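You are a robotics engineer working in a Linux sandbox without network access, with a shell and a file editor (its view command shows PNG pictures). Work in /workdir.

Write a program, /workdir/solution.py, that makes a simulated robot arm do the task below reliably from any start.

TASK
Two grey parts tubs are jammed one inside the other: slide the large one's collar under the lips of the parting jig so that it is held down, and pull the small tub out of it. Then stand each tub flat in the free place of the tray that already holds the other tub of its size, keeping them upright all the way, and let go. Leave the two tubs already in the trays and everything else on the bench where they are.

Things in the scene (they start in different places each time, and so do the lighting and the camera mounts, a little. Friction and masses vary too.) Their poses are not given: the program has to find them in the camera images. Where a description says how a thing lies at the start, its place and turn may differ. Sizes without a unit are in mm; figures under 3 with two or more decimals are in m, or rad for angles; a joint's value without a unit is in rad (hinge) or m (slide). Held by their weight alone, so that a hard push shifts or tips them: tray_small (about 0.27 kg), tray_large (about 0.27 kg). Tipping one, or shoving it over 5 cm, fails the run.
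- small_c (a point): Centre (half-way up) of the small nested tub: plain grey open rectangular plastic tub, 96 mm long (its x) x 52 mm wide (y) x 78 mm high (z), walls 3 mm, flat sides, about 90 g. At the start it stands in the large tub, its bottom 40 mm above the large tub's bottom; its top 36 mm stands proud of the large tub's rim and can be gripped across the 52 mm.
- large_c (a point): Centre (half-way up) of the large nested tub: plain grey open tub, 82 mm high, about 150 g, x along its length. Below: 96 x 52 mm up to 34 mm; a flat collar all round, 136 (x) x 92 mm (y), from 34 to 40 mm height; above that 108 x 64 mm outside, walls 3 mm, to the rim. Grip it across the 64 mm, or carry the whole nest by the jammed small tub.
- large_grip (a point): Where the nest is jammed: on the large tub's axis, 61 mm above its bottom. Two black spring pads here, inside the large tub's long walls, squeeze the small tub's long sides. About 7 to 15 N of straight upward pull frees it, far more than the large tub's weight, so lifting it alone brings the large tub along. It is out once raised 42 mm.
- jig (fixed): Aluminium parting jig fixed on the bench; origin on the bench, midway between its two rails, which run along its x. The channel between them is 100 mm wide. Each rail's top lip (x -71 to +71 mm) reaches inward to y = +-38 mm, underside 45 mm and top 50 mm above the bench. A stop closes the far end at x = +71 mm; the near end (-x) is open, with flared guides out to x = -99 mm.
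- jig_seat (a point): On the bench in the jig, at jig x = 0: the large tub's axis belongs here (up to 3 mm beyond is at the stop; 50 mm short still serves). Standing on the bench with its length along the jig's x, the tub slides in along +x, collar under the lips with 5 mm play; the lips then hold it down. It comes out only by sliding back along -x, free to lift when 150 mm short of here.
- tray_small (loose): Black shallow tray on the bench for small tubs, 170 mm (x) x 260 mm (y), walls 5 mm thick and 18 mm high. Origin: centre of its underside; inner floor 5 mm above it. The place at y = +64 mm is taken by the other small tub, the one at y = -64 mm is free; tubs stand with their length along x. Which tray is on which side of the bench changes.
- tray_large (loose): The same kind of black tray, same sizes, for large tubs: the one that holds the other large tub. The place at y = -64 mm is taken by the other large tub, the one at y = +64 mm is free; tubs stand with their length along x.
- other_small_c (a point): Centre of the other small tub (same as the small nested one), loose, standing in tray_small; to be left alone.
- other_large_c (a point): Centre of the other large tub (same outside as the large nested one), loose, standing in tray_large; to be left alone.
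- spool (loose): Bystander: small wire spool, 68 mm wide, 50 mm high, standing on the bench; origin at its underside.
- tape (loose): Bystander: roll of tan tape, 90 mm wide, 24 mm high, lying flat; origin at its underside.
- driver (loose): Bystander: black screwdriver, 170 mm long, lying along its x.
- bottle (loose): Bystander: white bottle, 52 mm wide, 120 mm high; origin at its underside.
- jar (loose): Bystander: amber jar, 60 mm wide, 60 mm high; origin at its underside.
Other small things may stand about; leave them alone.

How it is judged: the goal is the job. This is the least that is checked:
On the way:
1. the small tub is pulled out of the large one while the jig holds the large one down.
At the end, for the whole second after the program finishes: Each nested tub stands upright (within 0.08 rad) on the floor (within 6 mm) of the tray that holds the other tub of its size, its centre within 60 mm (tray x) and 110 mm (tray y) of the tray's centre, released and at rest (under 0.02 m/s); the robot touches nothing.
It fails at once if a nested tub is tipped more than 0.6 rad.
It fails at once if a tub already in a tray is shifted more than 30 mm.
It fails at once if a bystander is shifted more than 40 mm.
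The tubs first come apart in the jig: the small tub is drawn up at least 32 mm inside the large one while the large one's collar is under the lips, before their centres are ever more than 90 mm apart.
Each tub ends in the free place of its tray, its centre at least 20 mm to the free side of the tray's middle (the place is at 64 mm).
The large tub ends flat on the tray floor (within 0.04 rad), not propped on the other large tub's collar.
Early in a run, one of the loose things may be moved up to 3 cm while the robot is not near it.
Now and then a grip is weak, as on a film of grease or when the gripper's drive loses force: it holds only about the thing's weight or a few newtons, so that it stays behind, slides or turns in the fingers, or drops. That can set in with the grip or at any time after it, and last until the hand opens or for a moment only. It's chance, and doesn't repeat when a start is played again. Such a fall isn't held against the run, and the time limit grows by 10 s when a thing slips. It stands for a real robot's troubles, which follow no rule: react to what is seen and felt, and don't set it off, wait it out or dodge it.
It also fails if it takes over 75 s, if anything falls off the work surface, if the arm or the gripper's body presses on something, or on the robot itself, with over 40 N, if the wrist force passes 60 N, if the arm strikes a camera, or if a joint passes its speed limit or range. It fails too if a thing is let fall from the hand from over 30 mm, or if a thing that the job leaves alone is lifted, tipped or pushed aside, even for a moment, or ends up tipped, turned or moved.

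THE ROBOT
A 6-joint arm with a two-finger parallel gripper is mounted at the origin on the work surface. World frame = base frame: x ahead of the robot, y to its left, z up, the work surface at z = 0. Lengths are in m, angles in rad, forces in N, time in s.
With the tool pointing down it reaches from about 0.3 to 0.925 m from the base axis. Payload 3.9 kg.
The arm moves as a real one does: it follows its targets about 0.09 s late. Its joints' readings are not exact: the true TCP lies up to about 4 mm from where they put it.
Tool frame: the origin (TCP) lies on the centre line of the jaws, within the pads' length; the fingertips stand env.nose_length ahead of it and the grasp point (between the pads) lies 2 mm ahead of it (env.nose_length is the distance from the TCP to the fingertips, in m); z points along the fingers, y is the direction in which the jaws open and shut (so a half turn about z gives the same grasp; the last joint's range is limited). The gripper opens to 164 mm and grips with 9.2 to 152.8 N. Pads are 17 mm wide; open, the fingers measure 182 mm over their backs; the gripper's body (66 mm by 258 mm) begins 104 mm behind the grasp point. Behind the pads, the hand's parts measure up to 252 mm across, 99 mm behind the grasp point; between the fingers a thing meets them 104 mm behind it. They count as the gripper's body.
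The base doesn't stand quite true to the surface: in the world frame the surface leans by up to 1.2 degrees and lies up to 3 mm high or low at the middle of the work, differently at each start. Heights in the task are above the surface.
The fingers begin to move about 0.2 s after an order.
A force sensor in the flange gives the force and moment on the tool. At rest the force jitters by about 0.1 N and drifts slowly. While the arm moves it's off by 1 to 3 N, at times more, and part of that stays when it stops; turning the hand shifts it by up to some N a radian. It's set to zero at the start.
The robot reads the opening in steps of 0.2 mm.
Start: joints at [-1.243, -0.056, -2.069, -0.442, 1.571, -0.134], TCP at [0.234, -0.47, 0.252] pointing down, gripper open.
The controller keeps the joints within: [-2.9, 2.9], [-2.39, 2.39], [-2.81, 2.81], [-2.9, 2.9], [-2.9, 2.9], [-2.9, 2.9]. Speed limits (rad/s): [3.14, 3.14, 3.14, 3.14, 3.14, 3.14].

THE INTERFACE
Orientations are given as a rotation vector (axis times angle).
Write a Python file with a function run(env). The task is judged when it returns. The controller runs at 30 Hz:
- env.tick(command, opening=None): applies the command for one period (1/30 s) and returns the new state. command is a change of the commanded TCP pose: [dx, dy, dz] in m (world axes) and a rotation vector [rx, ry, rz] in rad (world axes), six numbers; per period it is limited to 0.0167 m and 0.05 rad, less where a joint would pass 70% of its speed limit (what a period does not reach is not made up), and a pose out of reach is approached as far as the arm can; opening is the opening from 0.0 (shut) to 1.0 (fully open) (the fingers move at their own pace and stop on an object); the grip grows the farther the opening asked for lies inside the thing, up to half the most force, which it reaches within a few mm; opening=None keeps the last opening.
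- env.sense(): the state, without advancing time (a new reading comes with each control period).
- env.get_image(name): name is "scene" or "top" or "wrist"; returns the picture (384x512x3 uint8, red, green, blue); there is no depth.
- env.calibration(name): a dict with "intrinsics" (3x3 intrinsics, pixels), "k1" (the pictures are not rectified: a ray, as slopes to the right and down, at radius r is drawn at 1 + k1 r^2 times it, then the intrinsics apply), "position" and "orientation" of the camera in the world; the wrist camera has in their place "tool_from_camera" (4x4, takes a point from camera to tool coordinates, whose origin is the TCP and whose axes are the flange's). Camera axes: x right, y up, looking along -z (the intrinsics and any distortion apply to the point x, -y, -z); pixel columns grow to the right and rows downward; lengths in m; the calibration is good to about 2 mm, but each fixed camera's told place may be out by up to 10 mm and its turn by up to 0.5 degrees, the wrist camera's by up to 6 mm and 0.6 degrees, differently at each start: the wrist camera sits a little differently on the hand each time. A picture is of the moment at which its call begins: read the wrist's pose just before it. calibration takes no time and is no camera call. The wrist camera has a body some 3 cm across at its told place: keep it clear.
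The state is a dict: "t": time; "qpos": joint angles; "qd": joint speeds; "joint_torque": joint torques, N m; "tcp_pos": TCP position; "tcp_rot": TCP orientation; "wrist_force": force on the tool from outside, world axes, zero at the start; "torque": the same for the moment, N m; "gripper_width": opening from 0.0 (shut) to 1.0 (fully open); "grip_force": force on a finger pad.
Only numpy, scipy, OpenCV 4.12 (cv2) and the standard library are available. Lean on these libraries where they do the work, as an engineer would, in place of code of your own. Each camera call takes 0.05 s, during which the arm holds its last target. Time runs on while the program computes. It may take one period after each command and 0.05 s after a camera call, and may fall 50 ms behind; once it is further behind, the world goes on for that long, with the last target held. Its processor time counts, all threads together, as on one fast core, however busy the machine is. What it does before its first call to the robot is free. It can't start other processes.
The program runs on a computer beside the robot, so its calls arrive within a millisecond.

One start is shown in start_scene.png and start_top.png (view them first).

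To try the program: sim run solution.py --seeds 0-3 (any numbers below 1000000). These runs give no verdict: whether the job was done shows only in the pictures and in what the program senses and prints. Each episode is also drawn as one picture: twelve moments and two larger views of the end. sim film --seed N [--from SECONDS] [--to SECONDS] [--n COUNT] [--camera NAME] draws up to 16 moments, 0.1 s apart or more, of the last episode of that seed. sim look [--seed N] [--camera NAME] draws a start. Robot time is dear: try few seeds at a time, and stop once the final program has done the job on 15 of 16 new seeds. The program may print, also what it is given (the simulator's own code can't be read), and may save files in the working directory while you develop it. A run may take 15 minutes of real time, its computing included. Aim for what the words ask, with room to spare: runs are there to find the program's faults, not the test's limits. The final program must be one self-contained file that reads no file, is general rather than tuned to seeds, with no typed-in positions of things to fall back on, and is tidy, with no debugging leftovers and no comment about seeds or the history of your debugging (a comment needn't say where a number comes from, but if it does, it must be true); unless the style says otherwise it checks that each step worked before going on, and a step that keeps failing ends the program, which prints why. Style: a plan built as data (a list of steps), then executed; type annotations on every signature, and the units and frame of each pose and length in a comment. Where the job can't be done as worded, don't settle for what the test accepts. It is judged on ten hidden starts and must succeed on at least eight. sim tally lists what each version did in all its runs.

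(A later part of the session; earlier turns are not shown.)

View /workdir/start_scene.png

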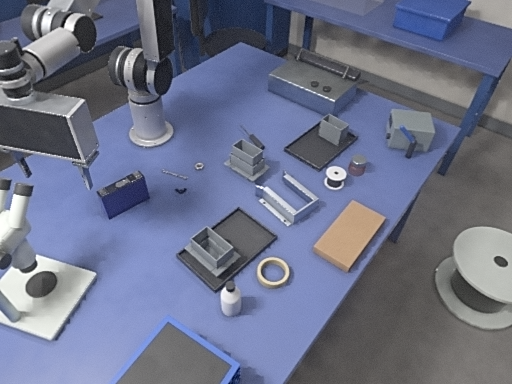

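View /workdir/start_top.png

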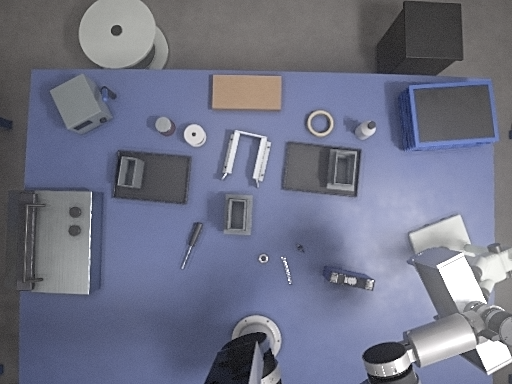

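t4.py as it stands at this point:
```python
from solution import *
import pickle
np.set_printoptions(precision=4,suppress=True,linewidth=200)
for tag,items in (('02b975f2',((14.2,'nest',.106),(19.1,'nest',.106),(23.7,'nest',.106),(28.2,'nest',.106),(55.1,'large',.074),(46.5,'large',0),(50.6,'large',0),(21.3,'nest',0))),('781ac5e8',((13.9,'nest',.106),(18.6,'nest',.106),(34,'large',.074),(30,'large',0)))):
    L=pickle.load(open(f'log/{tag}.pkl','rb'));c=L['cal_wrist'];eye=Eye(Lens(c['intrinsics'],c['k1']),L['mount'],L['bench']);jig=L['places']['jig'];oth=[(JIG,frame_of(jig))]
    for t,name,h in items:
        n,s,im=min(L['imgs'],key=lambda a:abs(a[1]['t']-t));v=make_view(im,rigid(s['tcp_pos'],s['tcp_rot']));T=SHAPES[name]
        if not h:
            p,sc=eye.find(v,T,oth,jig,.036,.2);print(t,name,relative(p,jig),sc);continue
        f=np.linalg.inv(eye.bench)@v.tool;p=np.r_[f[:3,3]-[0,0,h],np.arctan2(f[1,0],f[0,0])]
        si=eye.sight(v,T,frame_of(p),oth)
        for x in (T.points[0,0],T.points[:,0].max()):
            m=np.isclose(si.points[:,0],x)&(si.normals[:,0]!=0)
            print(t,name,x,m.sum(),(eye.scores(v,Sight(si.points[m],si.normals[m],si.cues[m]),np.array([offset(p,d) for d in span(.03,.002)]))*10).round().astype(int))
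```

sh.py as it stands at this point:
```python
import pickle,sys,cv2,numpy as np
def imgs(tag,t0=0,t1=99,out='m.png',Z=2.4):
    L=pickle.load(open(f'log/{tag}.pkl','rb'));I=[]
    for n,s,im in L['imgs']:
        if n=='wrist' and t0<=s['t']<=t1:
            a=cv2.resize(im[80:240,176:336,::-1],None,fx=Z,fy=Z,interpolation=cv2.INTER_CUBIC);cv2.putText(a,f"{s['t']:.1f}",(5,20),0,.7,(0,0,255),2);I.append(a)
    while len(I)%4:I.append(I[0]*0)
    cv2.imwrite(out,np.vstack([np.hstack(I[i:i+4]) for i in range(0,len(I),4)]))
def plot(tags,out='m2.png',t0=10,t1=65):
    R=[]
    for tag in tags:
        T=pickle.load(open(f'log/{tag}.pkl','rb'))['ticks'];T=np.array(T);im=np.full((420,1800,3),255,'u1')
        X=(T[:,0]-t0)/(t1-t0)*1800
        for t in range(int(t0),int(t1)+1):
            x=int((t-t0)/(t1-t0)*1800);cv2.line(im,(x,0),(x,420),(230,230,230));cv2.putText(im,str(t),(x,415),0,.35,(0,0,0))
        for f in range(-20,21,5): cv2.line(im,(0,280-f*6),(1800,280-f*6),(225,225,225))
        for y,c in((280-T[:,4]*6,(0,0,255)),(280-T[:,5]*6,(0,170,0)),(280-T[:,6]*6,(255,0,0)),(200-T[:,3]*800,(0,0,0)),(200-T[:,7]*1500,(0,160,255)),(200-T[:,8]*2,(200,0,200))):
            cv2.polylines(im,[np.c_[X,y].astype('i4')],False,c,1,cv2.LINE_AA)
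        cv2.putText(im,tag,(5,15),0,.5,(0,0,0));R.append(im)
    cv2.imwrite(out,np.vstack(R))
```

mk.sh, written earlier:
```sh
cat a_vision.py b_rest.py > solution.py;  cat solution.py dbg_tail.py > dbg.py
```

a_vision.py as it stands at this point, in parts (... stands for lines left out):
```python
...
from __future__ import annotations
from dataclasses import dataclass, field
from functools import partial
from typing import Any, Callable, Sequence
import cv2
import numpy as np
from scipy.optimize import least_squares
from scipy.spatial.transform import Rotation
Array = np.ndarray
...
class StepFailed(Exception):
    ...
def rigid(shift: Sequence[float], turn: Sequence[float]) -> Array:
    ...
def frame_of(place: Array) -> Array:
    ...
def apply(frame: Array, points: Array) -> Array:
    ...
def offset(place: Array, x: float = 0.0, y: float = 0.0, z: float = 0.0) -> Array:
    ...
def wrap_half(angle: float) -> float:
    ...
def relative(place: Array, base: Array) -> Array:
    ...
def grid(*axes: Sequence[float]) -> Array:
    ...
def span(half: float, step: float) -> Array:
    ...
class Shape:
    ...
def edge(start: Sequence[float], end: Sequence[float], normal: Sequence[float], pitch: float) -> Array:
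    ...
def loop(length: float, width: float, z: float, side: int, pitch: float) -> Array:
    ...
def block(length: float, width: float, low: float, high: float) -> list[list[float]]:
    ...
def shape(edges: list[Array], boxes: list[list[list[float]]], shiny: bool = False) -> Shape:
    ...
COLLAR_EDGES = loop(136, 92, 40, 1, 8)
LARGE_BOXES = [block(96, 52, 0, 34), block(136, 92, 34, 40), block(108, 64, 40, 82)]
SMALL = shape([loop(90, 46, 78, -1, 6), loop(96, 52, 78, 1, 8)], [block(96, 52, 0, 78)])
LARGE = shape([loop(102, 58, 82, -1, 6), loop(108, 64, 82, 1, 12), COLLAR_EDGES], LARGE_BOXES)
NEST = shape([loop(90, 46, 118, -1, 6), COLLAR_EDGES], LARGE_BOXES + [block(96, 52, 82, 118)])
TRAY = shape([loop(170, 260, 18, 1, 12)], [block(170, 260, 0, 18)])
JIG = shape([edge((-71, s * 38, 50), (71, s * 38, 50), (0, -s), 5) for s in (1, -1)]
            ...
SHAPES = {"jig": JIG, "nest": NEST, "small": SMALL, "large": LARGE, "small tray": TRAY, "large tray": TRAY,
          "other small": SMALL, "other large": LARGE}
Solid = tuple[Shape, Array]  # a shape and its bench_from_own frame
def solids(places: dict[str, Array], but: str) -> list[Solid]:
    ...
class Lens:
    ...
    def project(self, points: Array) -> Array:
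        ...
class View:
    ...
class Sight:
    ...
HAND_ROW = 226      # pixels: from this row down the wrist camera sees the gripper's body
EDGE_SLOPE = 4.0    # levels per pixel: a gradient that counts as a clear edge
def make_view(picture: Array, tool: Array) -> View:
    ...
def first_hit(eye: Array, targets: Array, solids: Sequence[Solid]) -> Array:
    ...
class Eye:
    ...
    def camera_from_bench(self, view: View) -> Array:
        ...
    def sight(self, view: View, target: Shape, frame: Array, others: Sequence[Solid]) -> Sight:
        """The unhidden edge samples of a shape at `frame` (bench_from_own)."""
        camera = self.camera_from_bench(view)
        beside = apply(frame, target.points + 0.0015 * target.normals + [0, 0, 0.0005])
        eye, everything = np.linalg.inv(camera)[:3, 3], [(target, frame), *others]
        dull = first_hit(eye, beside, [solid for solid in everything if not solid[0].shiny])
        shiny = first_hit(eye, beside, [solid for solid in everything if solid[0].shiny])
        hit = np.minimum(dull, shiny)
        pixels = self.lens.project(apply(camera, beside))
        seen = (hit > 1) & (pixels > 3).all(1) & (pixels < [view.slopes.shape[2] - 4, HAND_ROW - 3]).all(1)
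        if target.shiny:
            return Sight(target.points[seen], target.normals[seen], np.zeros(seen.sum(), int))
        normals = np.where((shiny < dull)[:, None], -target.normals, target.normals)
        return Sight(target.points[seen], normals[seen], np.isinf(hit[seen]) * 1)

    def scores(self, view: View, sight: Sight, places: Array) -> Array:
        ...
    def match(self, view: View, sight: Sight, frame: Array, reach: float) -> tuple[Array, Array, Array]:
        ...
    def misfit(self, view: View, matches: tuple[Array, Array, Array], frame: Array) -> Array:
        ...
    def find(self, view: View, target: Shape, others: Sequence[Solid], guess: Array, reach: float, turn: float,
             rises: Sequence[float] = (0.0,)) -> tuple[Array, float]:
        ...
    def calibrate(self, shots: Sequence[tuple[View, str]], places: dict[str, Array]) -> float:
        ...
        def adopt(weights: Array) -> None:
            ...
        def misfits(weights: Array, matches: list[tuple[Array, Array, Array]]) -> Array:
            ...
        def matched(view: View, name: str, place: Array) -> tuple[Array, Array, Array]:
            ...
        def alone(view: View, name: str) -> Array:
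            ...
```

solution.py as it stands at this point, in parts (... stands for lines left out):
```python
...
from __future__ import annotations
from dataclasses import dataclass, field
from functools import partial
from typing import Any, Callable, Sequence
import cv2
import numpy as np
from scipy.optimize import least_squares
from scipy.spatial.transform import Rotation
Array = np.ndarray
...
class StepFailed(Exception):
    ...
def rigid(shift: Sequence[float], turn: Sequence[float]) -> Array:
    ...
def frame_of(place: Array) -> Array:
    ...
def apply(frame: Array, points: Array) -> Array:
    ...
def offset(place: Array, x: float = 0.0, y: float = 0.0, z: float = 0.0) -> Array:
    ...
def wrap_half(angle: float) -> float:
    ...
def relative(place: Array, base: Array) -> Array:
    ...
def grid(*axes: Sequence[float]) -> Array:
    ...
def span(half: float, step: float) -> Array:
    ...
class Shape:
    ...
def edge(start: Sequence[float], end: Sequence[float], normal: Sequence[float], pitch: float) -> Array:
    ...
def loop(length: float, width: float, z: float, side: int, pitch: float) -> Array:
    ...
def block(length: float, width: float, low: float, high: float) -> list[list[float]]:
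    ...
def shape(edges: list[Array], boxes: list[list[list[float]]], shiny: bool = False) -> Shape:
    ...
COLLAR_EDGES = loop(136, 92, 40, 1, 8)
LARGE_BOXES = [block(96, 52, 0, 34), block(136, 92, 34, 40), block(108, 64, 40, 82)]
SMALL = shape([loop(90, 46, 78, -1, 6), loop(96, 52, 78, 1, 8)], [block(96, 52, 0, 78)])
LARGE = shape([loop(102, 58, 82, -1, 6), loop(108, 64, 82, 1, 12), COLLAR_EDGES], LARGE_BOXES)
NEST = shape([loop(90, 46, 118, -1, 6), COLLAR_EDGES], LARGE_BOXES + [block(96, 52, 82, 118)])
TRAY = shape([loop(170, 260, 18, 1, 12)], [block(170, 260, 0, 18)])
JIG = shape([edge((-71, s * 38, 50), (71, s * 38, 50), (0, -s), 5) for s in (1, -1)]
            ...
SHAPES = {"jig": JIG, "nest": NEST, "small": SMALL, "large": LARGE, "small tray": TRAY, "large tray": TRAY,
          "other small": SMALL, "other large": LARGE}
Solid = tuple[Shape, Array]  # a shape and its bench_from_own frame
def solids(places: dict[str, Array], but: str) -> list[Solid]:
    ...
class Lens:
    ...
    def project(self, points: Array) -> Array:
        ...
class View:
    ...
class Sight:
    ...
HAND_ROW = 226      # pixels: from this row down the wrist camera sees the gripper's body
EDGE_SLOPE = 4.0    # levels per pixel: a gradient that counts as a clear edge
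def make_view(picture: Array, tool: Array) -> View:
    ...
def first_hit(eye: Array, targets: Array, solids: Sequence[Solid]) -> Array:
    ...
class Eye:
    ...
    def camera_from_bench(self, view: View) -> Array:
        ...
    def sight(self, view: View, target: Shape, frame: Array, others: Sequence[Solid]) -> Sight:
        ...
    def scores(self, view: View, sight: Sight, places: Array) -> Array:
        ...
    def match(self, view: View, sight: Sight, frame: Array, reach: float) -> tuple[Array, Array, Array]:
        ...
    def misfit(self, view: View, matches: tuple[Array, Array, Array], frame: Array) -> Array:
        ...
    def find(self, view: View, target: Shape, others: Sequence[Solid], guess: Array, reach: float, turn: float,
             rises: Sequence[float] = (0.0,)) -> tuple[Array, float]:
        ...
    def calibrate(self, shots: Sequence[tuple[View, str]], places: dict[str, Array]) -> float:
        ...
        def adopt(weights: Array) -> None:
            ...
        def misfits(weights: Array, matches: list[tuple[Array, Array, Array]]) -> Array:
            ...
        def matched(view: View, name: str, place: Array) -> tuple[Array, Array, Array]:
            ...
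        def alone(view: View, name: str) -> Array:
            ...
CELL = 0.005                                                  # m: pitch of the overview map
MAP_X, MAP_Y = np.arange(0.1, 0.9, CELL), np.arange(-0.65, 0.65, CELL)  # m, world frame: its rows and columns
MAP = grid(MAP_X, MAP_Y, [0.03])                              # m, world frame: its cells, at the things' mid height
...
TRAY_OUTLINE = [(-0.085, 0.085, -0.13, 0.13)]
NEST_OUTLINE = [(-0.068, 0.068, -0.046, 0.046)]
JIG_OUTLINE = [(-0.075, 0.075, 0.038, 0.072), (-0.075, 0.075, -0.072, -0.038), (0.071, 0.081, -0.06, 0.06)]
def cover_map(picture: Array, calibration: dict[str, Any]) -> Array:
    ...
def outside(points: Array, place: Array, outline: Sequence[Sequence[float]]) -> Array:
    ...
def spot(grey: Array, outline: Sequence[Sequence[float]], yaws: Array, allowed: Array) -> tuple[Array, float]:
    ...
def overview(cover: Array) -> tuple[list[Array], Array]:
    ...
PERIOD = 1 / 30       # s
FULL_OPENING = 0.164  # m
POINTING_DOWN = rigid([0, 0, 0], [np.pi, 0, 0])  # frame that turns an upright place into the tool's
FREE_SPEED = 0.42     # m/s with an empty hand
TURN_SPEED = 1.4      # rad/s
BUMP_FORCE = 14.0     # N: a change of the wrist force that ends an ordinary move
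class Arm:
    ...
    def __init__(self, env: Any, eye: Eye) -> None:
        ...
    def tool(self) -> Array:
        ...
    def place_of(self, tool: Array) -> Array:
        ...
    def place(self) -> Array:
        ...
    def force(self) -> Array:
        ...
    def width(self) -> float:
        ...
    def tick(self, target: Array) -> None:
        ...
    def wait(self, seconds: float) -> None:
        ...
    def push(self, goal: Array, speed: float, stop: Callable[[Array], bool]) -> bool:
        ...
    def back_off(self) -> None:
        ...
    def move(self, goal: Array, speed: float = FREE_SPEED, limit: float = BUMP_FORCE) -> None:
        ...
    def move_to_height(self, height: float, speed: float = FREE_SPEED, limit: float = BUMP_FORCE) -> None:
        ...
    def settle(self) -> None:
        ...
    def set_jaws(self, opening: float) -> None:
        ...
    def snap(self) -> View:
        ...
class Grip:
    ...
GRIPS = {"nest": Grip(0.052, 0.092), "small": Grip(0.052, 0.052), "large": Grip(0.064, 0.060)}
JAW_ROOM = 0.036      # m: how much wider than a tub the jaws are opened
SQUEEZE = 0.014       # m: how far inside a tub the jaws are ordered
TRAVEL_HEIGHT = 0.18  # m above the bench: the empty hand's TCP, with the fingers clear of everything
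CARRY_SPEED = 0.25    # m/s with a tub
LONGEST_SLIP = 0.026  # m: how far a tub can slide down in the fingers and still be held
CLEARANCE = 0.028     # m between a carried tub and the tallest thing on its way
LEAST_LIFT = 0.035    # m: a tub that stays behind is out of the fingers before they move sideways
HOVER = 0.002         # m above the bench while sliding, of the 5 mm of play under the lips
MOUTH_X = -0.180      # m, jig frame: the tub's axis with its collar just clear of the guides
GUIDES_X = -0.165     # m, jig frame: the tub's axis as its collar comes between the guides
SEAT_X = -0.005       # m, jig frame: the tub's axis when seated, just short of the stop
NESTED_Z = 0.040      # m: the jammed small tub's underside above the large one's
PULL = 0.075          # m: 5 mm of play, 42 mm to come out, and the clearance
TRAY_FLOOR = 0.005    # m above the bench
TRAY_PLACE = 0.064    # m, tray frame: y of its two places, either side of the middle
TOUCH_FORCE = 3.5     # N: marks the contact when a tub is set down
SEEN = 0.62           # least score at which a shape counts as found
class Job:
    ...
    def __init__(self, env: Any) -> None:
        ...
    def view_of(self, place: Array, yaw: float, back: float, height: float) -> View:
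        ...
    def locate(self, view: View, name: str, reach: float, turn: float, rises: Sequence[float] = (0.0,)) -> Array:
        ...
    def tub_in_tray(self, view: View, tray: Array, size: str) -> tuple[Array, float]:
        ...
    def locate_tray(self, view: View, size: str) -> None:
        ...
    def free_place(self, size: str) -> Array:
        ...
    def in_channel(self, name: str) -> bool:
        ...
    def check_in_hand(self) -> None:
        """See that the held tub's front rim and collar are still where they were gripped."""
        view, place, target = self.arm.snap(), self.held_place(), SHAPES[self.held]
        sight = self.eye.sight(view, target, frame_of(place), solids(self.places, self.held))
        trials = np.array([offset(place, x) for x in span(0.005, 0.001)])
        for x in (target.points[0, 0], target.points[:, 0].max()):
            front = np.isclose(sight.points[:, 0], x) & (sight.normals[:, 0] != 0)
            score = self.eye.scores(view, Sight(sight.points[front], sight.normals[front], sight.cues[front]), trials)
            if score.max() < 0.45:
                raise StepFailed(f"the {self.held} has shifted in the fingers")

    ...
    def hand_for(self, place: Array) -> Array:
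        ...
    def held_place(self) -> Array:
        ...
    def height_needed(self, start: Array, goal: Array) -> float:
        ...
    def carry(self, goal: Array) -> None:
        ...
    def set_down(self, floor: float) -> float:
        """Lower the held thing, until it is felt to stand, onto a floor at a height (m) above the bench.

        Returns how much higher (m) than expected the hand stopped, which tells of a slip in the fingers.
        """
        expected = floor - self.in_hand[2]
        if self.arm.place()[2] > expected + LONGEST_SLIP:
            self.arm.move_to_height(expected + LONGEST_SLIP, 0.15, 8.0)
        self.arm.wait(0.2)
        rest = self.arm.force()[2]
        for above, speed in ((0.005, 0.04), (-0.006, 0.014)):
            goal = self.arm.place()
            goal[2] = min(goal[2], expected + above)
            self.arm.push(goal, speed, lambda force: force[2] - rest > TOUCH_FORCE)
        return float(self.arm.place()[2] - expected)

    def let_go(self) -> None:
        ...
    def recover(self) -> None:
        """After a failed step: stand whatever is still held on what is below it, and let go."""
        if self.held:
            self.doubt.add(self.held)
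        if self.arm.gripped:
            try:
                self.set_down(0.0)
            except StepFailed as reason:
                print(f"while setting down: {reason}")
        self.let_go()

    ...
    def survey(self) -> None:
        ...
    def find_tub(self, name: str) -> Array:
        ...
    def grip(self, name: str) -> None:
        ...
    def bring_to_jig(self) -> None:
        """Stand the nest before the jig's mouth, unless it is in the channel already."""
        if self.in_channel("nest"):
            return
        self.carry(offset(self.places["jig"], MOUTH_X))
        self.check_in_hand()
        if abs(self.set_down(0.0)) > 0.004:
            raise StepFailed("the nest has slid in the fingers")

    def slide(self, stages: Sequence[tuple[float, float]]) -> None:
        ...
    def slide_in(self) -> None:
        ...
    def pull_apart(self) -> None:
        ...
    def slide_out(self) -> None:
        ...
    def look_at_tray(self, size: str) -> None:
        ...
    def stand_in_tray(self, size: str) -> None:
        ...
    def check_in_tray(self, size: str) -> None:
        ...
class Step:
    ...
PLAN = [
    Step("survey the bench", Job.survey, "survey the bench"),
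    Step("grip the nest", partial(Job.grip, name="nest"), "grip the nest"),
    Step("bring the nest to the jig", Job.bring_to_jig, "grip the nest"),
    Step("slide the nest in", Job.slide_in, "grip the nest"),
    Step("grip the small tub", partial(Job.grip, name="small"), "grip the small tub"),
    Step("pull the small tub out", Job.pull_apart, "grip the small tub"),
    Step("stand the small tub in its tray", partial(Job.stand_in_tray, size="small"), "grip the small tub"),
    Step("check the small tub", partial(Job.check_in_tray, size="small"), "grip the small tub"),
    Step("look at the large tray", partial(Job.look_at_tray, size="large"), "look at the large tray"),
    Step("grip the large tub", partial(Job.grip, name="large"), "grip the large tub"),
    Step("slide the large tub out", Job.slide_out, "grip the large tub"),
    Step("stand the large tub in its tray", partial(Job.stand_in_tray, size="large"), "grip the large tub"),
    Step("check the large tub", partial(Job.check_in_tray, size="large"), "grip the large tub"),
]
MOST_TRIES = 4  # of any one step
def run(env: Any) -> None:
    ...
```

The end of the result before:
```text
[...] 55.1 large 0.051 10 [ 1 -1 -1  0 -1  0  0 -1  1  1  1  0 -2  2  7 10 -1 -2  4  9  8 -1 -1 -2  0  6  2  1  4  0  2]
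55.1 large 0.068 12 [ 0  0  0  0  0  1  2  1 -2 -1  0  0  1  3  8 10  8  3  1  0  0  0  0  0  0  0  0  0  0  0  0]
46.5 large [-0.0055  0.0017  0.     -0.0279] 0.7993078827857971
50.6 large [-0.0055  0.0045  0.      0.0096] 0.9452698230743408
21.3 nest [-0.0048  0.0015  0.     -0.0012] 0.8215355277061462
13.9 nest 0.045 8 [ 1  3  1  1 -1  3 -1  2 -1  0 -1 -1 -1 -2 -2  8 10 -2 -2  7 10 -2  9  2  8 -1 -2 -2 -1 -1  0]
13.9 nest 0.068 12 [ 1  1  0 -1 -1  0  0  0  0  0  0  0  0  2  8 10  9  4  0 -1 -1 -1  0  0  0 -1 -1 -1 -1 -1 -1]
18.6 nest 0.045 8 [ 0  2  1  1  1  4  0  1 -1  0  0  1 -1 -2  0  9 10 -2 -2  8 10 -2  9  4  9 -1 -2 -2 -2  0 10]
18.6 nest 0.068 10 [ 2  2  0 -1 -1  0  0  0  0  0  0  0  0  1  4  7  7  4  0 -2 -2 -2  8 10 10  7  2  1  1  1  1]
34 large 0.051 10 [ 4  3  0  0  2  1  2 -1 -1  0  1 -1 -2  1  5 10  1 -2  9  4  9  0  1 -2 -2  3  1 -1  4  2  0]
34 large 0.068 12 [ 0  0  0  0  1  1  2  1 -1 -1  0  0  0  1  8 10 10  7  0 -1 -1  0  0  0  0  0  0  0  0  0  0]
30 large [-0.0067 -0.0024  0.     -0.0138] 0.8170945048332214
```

```bash
cd /workdir; cat > ed.py <<'E'
def sub(s,a,b):
    assert s.count(a)==1,(s.count(a),a)
    return s.replace(a,b)
def cut(s,a,b,new):
    i=s.index(a);j=s.index(b,i);return s[:i]+new+s[j:]
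E
python3 - <<'E'
from ed import *
s=open('a_vision.py').read()
s=sub(s,'''        normals = np.where((shiny < dull)[:, None], -target.normals, target.normals)
''','''        on_lip = (shiny < dull) & (eye[2] + shiny * (beside[:, 2] - eye[2]) > 0.046)  # the lit top of the jig
        normals = np.where(on_lip[:, None], -target.normals, target.normals)
''')
open('a_vision.py','w').write(s)
s=open('b_rest.py').read()
s=sub(s,'''                self.set_down(0.0)
            except''','''                rest = self.arm.force()[2]
                self.arm.push(self.hand_for(self.held_place() * [1, 1, 0, 1]), 0.04,
                              lambda force: force[2] - rest > TOUCH_FORCE)
            except''')
s=sub(s,"score.max() < 0.45","score.max() < 0.35")
open('b_rest.py','w').write(s)
E
sh mk.sh; python3 t4.py | grep -v 0.045; rm log/*.txt; sim run dbg.py --seeds 13-18
```

```text
14.2 nest 0.068 12 [ 3  3  1 -1 -2 -2 -1  0  0  0  0  0  1  4  9 10  7  2  0  0  0  0  0  0  0  0  0 -1 -1 -1 -1]
19.1 nest 0.068 10 [ 3  3  0 -2 -2 -1  0  0  0  0  0  0  0  1  4  5  4  2 -2 -2 -1  8  9  8  6  5  4  3  2  1  1]
23.7 nest 0.068 10 [ 0  0  0  0  0  0  0  0  0  0  0  0  0  2  5  6  5  4  0 -2 -2  3  9  9  7  6  5  3  2  1  1]
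28.2 nest 0.068 10 [ 1 -1 -2 -1  0  1  1  0  0  0  0  0  0  2  5  5  4  1 -2 -2 -2  4  9  9  7  5  5  3  2  1  1]
55.1 large 0.051 10 [ 1 -1 -1  0 -1  0  0 -1  1  1  1  0 -2  2  7 10 -1 -2  4  9  8 -1 -1 -2  0  6  2  1  4  0  2]
55.1 large 0.068 12 [ 0  0  0  0  0  1  2  1 -2 -1  0  0  1  3  8 10  8  3  1  0  0  0  0  0  0  0  0  0  0  0  0]
46.5 large [-0.0055  0.0018  0.     -0.0247] 0.8809326887130737
50.6 large [-0.0055  0.0045  0.      0.0084] 0.9453475475311279
21.3 nest [-0.005   0.0015  0.      0.001 ] 0.9889324307441711
13.9 nest 0.068 12 [ 1  1  0 -1 -1  0  0  0  0  0  0  0  0  2  8 10  9  4  0 -1 -1 -1  0  0  0 -1 -1 -1 -1 -1 -1]
18.6 nest 0.068 10 [ 2  2  0 -1 -1  0  0  0  0  0  0  0  0  1  4  7  7  4  0 -2 -2 -2  8 10 10  7  2  1  1  1  1]
34 large 0.051 10 [ 4  3  0  0  2  1  2 -1 -1  0  1 -1 -2  1  5 10  1 -2  9  4  9  0  1 -2 -2  3  1 -1  4  2  0]
34 large 0.068 12 [ 0  0  0  0  1  1  2  1 -1 -1  0  0  0  1  8 10 10  7  0 -1 -1  0  0  0  0  0  0  0  0  0  0]
30 large [-0.0067 -0.0024  0.     -0.0138] 0.8170945048332214
seed 13: ran (33.01 s, 0.91 s of it while the program computed)
  peaks (forces smoothed over 0.04 s; joint_speed as a share of its limit): {'wrist_N': 8.19, 'joint_speed': 0.58}
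  printed:
    30.3 s: could not grip the large tub: the large is not to be seen upright where it should be (score 0.09)
    30.8 s: could not grip the large tub: the large is not to be seen upright where it should be (score 0.10)
    31.2 s: could not grip the large tub: the large is not to be seen upright where it should be (score 0.10)
    31.6 s: could not grip the large tub: the large is not to be seen upright where it should be (score 0.09)
    Stopped: 'grip the large tub' failed 4 times.
    log 02b975f2
seed 14: ran (46.58 s, 0.97 s of it while the program computed)
  peaks (forces smoothed over 0.04 s; joint_speed as a share of its limit): {'wrist_N': 7.48, 'joint_speed': 0.59}
  printed:
    19.1 s: could not slide the nest in: the nest has shifted in the fingers
    Done at 45.2 s: both tubs are seen standing in their trays.
    log a402e256
seed 15: ran (45.13 s, 0.98 s of it while the program computed)
  peaks (forces smoothed over 0.04 s; joint_speed as a share of its limit): {'wrist_N': 7.11, 'joint_speed': 0.57}
  printed:
    18.8 s: could not slide the nest in: the nest has shifted in the fingers
    Done at 43.8 s: both tubs are seen standing in their trays.
    log 868ba6ff
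seed 16: ran (31.95 s, 0.92 s of it while the program computed)
  peaks (forces smoothed over 0.04 s; joint_speed as a share of its limit): {'wrist_N': 7.88, 'joint_speed': 0.57}
  printed:
    29.3 s: could not grip the large tub: the large is not to be seen upright where it should be (score 0.01)
    29.7 s: could not grip the large tub: the large is not to be seen upright where it should be (score 0.01)
    30.1 s: could not grip the large tub: the large is not to be seen upright where it should be (score 0.01)
    30.5 s: could not grip the large tub: the large is not to be seen upright where it should be (score 0.01)
    Stopped: 'grip the large tub' failed 4 times.
    log d662948c
seed 17: ran (32.0 s, 0.83 s of it while the program computed)
  peaks (forces smoothed over 0.04 s; joint_speed as a share of its limit): {'wrist_N': 7.41, 'joint_speed': 0.57}
  printed:
    29.3 s: could not grip the large tub: the large is not to be seen upright where it should be (score 0.04)
    29.8 s: could not grip the large tub: the large is not to be seen upright where it should be (score 0.02)
    30.2 s: could not grip the large tub: the large is not to be seen upright where it should be (score 0.03)
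    30.6 s: could not grip the large tub: the large is not to be seen upright where it should be (score 0.03)
    Stopped: 'grip the large tub' failed 4 times.
    log beedece8
seed 18: ran (34.92 s, 1.03 s of it while the program computed)
  peaks (forces smoothed over 0.04 s; joint_speed as a share of its limit): {'wrist_N': 7.77, 'joint_speed': 0.57}
  printed:
    12.0 s: could not bring the nest to the jig: the tub slipped out of the fingers
    32.2 s: could not grip the large tub: the large is not to be seen upright where it should be (score 0.04)
    32.7 s: could not grip the large tub: the large is not to be seen upright where it should be (score 0.03)
    33.1 s: could not grip the large tub: the large is not to be seen upright where it should be (score 0.02)
    33.5 s: could not grip the large tub: the large is not to be seen upright where it should be (score 0.04)
    Stopped: 'grip the large tub' failed 4 times.
    log e5f90f0f
seed 13 drawn, picture: /workdir/pics/film_13_13.png
seed 14 drawn, picture: /workdir/pics/film_13_14.png
seed 15 drawn, picture: /workdir/pics/film_13_15.png
seed 16 drawn, picture: /workdir/pics/film_13_16.png
seed 17 drawn, picture: /workdir/pics/film_13_17.png
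seed 18 drawn, picture: /workdir/pics/film_13_18.png
6 run
```

```bash
cd /workdir; for t in 02b975f2 a402e256 868ba6ff e5f90f0f; do echo == $t; cat log/$t.txt | head -48; done; python3 -c "
from sh import *
imgs('a402e256',13,21,'a.png');imgs('868ba6ff',13,21,'b.png');imgs('02b975f2',30,31.7,'c.png');cv2.imwrite('m.png',np.vstack([cv2.imread(x+'.png') for x in 'abc']));plot(['e5f90f0f','a402e256'],t1=46)"
```

View /workdir/m.png

View /workdir/m2.png

```text
== 02b975f2
  0.00 survey the bench
  9.63   cal 0.12499999999999926 [ 0.067   0.0041 -0.2173] [-0.0097  0.005   0.9999  0.007 ]
  9.63    fit small tray [ 0.4928 -0.3249  0.     -0.0592] 0.98
  9.63    fit small [ 0.467  -0.4065  0.005  -0.0626] 0.4
  9.63    fit small [ 0.5059 -0.263   0.005  -0.1254] 1.0
  9.63    fit small tray [ 0.521   0.3286  0.     -0.1214] 0.94
  9.63    fit large [ 0.5128  0.2675  0.005  -0.1195] 0.89
  9.63    fit large [ 0.531   0.3923  0.005  -0.1225] 0.34
  9.63 grip the nest
 10.47    fit nest [0.4509 0.1059 0.     1.3206] 0.98
 12.29 bring the nest to the jig
 14.26   carried at 0.072
 14.49   front 8 1.0 0
 14.49   front 12 0.98 0
 16.34   touch err mm 0.3
 16.34 slide the nest in
 19.51   front 8 0.99 -1
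 19.51   front 10 0.59 -1
 19.51 grip the small tub
 19.51 pull the small tub out
 19.51 stand the small tub in its tray
 22.12   carried at 0.111
 22.36    fit small tray [ 0.4925 -0.3248  0.     -0.0572] 0.93
 24.48   touch err mm 0.7
 25.71 check the small tub
 26.27    fit small [ 0.4889 -0.3886  0.0064 -0.0562] 1.0
 26.27   final [ 0.0001 -0.0639  0.0064  0.001 ]
 26.27 look at the large tray
 28.59    fit small tray [ 0.521   0.3286  0.     -0.1223] 0.95
 28.59 grip the large tub
 30.34    fit large [0.4641 0.1384 0.     1.4492] 0.09
 30.34 FAIL the large is not to be seen upright where it should be (score 0.09)
 30.46 grip the large tub
 30.76    fit large [0.4647 0.1383 0.     1.444 ] 0.1
 30.76 FAIL the large is not to be seen upright where it should be (score 0.10)
 30.88 grip the large tub
 31.18    fit large [0.4664 0.138  0.     1.4475] 0.1
 31.18 FAIL the large is not to be seen upright where it should be (score 0.10)
 31.29 grip the large tub
 31.59    fit large [0.4654 0.1382 0.     1.4497] 0.09
 31.59 FAIL the large is not to be seen upright where it should be (score 0.09)
== a402e256
  0.00 survey the bench
  9.29   cal 0.12499999999999974 [ 0.0694  0.0058 -0.218 ] [ 0.0127 -0.0067  0.9999 -0.0053]
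  9.29    fit small tray [ 0.5423 -0.2018  0.      0.0856] 0.93
  9.29    fit small [ 0.5676 -0.2842  0.005   0.0828] 0.46
  9.29    fit small [ 0.5385 -0.1367  0.005   0.1109] 0.99
  9.29    fit small tray [0.5792 0.3923 0.     0.0512] 0.94
  9.29    fit large [0.5859 0.3267 0.005  0.02  ] 0.97
  9.29    fit large [0.5714 0.4666 0.005  0.051 ] 0.49
  9.29 grip the nest
 10.12    fit nest [ 0.5157  0.0792  0.     -1.4945] 0.95
 11.93 bring the nest to the jig
 13.90   carried at 0.072
 14.13   front 8 1.0 0
 14.13   front 12 0.94 0
 15.98   touch err mm 0.5
 15.98 slide the nest in
 19.15   front 8 1.0 0
 19.15   front 10 0.32 0
 19.15 FAIL the nest has shifted in the fingers
 20.40 grip the nest
 21.03    fit nest [ 0.6848  0.0386  0.     -0.0206] 0.95
 23.03 bring the nest to the jig
 23.03 slide the nest in
 23.03 grip the small tub
 23.03 pull the small tub out
 24.67 stand the small tub in its tray
 26.40   carried at 0.115
 26.63    fit small tray [ 0.5425 -0.2023  0.      0.0876] 0.98
 28.75   touch err mm 0.9
 29.98 check the small tub
 30.55    fit small [ 0.5484 -0.2667  0.0046  0.0876] 0.99
 30.55   final [ 0.0002 -0.0647  0.0046  0.    ]
 30.55 look at the large tray
 32.70    fit small tray [0.5791 0.3924 0.     0.0494] 0.95
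 32.70 grip the large tub
 34.18    fit large [ 0.6839  0.0418  0.     -0.019 ] 0.83
 36.10 slide the large tub out
 38.20   front 10 1.0 0
 38.20   front 12 0.94 -1
 38.20 stand the large tub in its tray
 41.12   carried at 0.115
 41.35    fit small tray [0.5792 0.3929 0.     0.0534] 0.95
 43.47   touch err mm 0.9
 44.67 check the large tub
 45.23    fit large [0.5756 0.4558 0.0048 0.051 ] 0.94
 45.23   final [-0.0002  0.063   0.0048 -0.0024]
== 868ba6ff
  0.00 survey the bench
  9.25   cal 0.12499999999999963 [ 0.0666  0.0074 -0.218 ] [0.     0.0131 0.9999 0.0011]
  9.25    fit small tray [ 0.418   0.3275  0.     -0.1077] 0.97
  9.25    fit small [ 0.4151  0.2435  0.005  -0.1094] 0.35
  9.25    fit small [ 0.4348  0.392   0.005  -0.0983] 0.98
  9.25    fit small tray [ 0.4701 -0.3456  0.     -0.034 ] 0.92
  9.25    fit large [ 0.4737 -0.4133  0.005  -0.0505] 0.94
  9.25    fit large [ 0.4692 -0.2777  0.005  -0.0322] 0.28
  9.25 grip the nest
 10.07    fit nest [ 0.5367  0.0963  0.     -0.4667] 0.94
 11.89 bring the nest to the jig
 13.53   carried at 0.078
 13.76   front 8 1.0 1
 13.76   front 12 0.97 1
 15.71   touch err mm -0.7
 15.71 slide the nest in
 18.84   front 8 1.0 0
 18.84   front 10 0.35 0
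 18.84 FAIL the nest has shifted in the fingers
 20.02 grip the nest
 20.66    fit nest [ 0.6278 -0.066   0.     -0.0835] 0.84
 22.65 bring the nest to the jig
 22.65 slide the nest in
 22.65 grip the small tub
 22.65 pull the small tub out
 24.25 stand the small tub in its tray
 26.22   carried at 0.115
 26.45    fit small tray [ 0.4186  0.3273  0.     -0.1059] 0.98
 28.63   touch err mm -0.2
 29.87 check the small tub
 30.43    fit small [ 0.4118  0.2636  0.0049 -0.1074] 0.92
 30.43   final [-0.0001 -0.0641  0.0049 -0.0015]
 30.43 look at the large tray
 32.48    fit small tray [ 0.4704 -0.3457  0.     -0.0339] 0.92
 32.48 grip the large tub
 33.90    fit large [ 0.6269 -0.0638  0.     -0.0847] 0.78
 35.82 slide the large tub out
 37.92   front 10 1.0 0
 37.92   front 12 0.96 0
 37.92 stand the large tub in its tray
 39.80   carried at 0.072
 40.03    fit small tray [ 0.4707 -0.3443  0.     -0.0345] 0.94
 42.02   touch err mm -0.9
 43.22 check the large tub
 43.78    fit large [ 0.4733 -0.2802  0.0037 -0.0348] 0.94
 43.78   final [ 0.0004  0.0641  0.0037 -0.0003]
== e5f90f0f
  0.00 survey the bench
  9.03   cal 0.12500000000000033 [ 0.0683  0.0041 -0.2168] [ 0.0311  0.0049  0.9995 -0.0127]
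  9.03    fit small tray [ 0.6033 -0.2854  0.     -0.104 ] 0.99
  9.03    fit small [ 0.613  -0.3704  0.005  -0.1022] 0.5
  9.03    fit small [ 0.6021 -0.2219  0.005  -0.038 ] 1.0
  9.03    fit small tray [0.4805 0.3809 0.     0.0133] 0.99
  9.03    fit large [0.486  0.3201 0.005  0.0448] 0.9
  9.03    fit large [0.4817 0.4483 0.005  0.0136] 0.33
  9.03 grip the nest
  9.82    fit nest [0.5456 0.1482 0.     0.161 ] 0.99
 11.63 bring the nest to the jig
 11.97 FAIL the tub slipped out of the fingers
 12.90 grip the nest
 13.53    fit nest [0.5422 0.1479 0.     0.1555] 0.99
 15.60 bring the nest to the jig
 17.13   carried at 0.072
 17.37   front 8 0.99 0
 17.37   front 12 0.98 -1
 19.15   touch err mm 1.5
 19.15 slide the nest in
 22.28   front 8 1.0 -1
 22.28   front 10 0.75 -1
 22.28 grip the small tub
 22.28 pull the small tub out
 22.28 stand the small tub in its tray
 24.53   carried at 0.111
 24.77    fit small tray [ 0.6034 -0.2851  0.     -0.1041] 0.99
 26.88   touch err mm 1.2
 28.12 check the small tub
 28.68    fit small [ 0.5972 -0.3487  0.0057 -0.1042] 0.99
 28.68   final [ 0.0005 -0.0638  0.0057 -0.0001]
 28.68 look at the large tray
 31.03    fit small tray [0.4804 0.3809 0.     0.015 ] 0.99
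 31.03 grip the large tub
 32.25    fit large [0.5122 0.1848 0.     0.0321] 0.04
 32.25 FAIL the large is not to be seen upright where it should be (score 0.04)
 32.37 grip the large tub
 32.67    fit large [ 0.5183  0.1826  0.     -0.0161] 0.03
 32.67 FAIL the large is not to be seen upright where it should be (score 0.03)
 32.78 grip the large tub
 33.08    fit large [ 0.5152  0.1805  0.     -0.0611] 0.02
 33.08 FAIL the large is not to be seen upright where it should be (score 0.02)
 33.20 grip the large tub
 33.50    fit large [0.5122 0.1844 0.     0.0279] 0.04
 33.50 FAIL the large is not to be seen upright where it should be (score 0.04)
```

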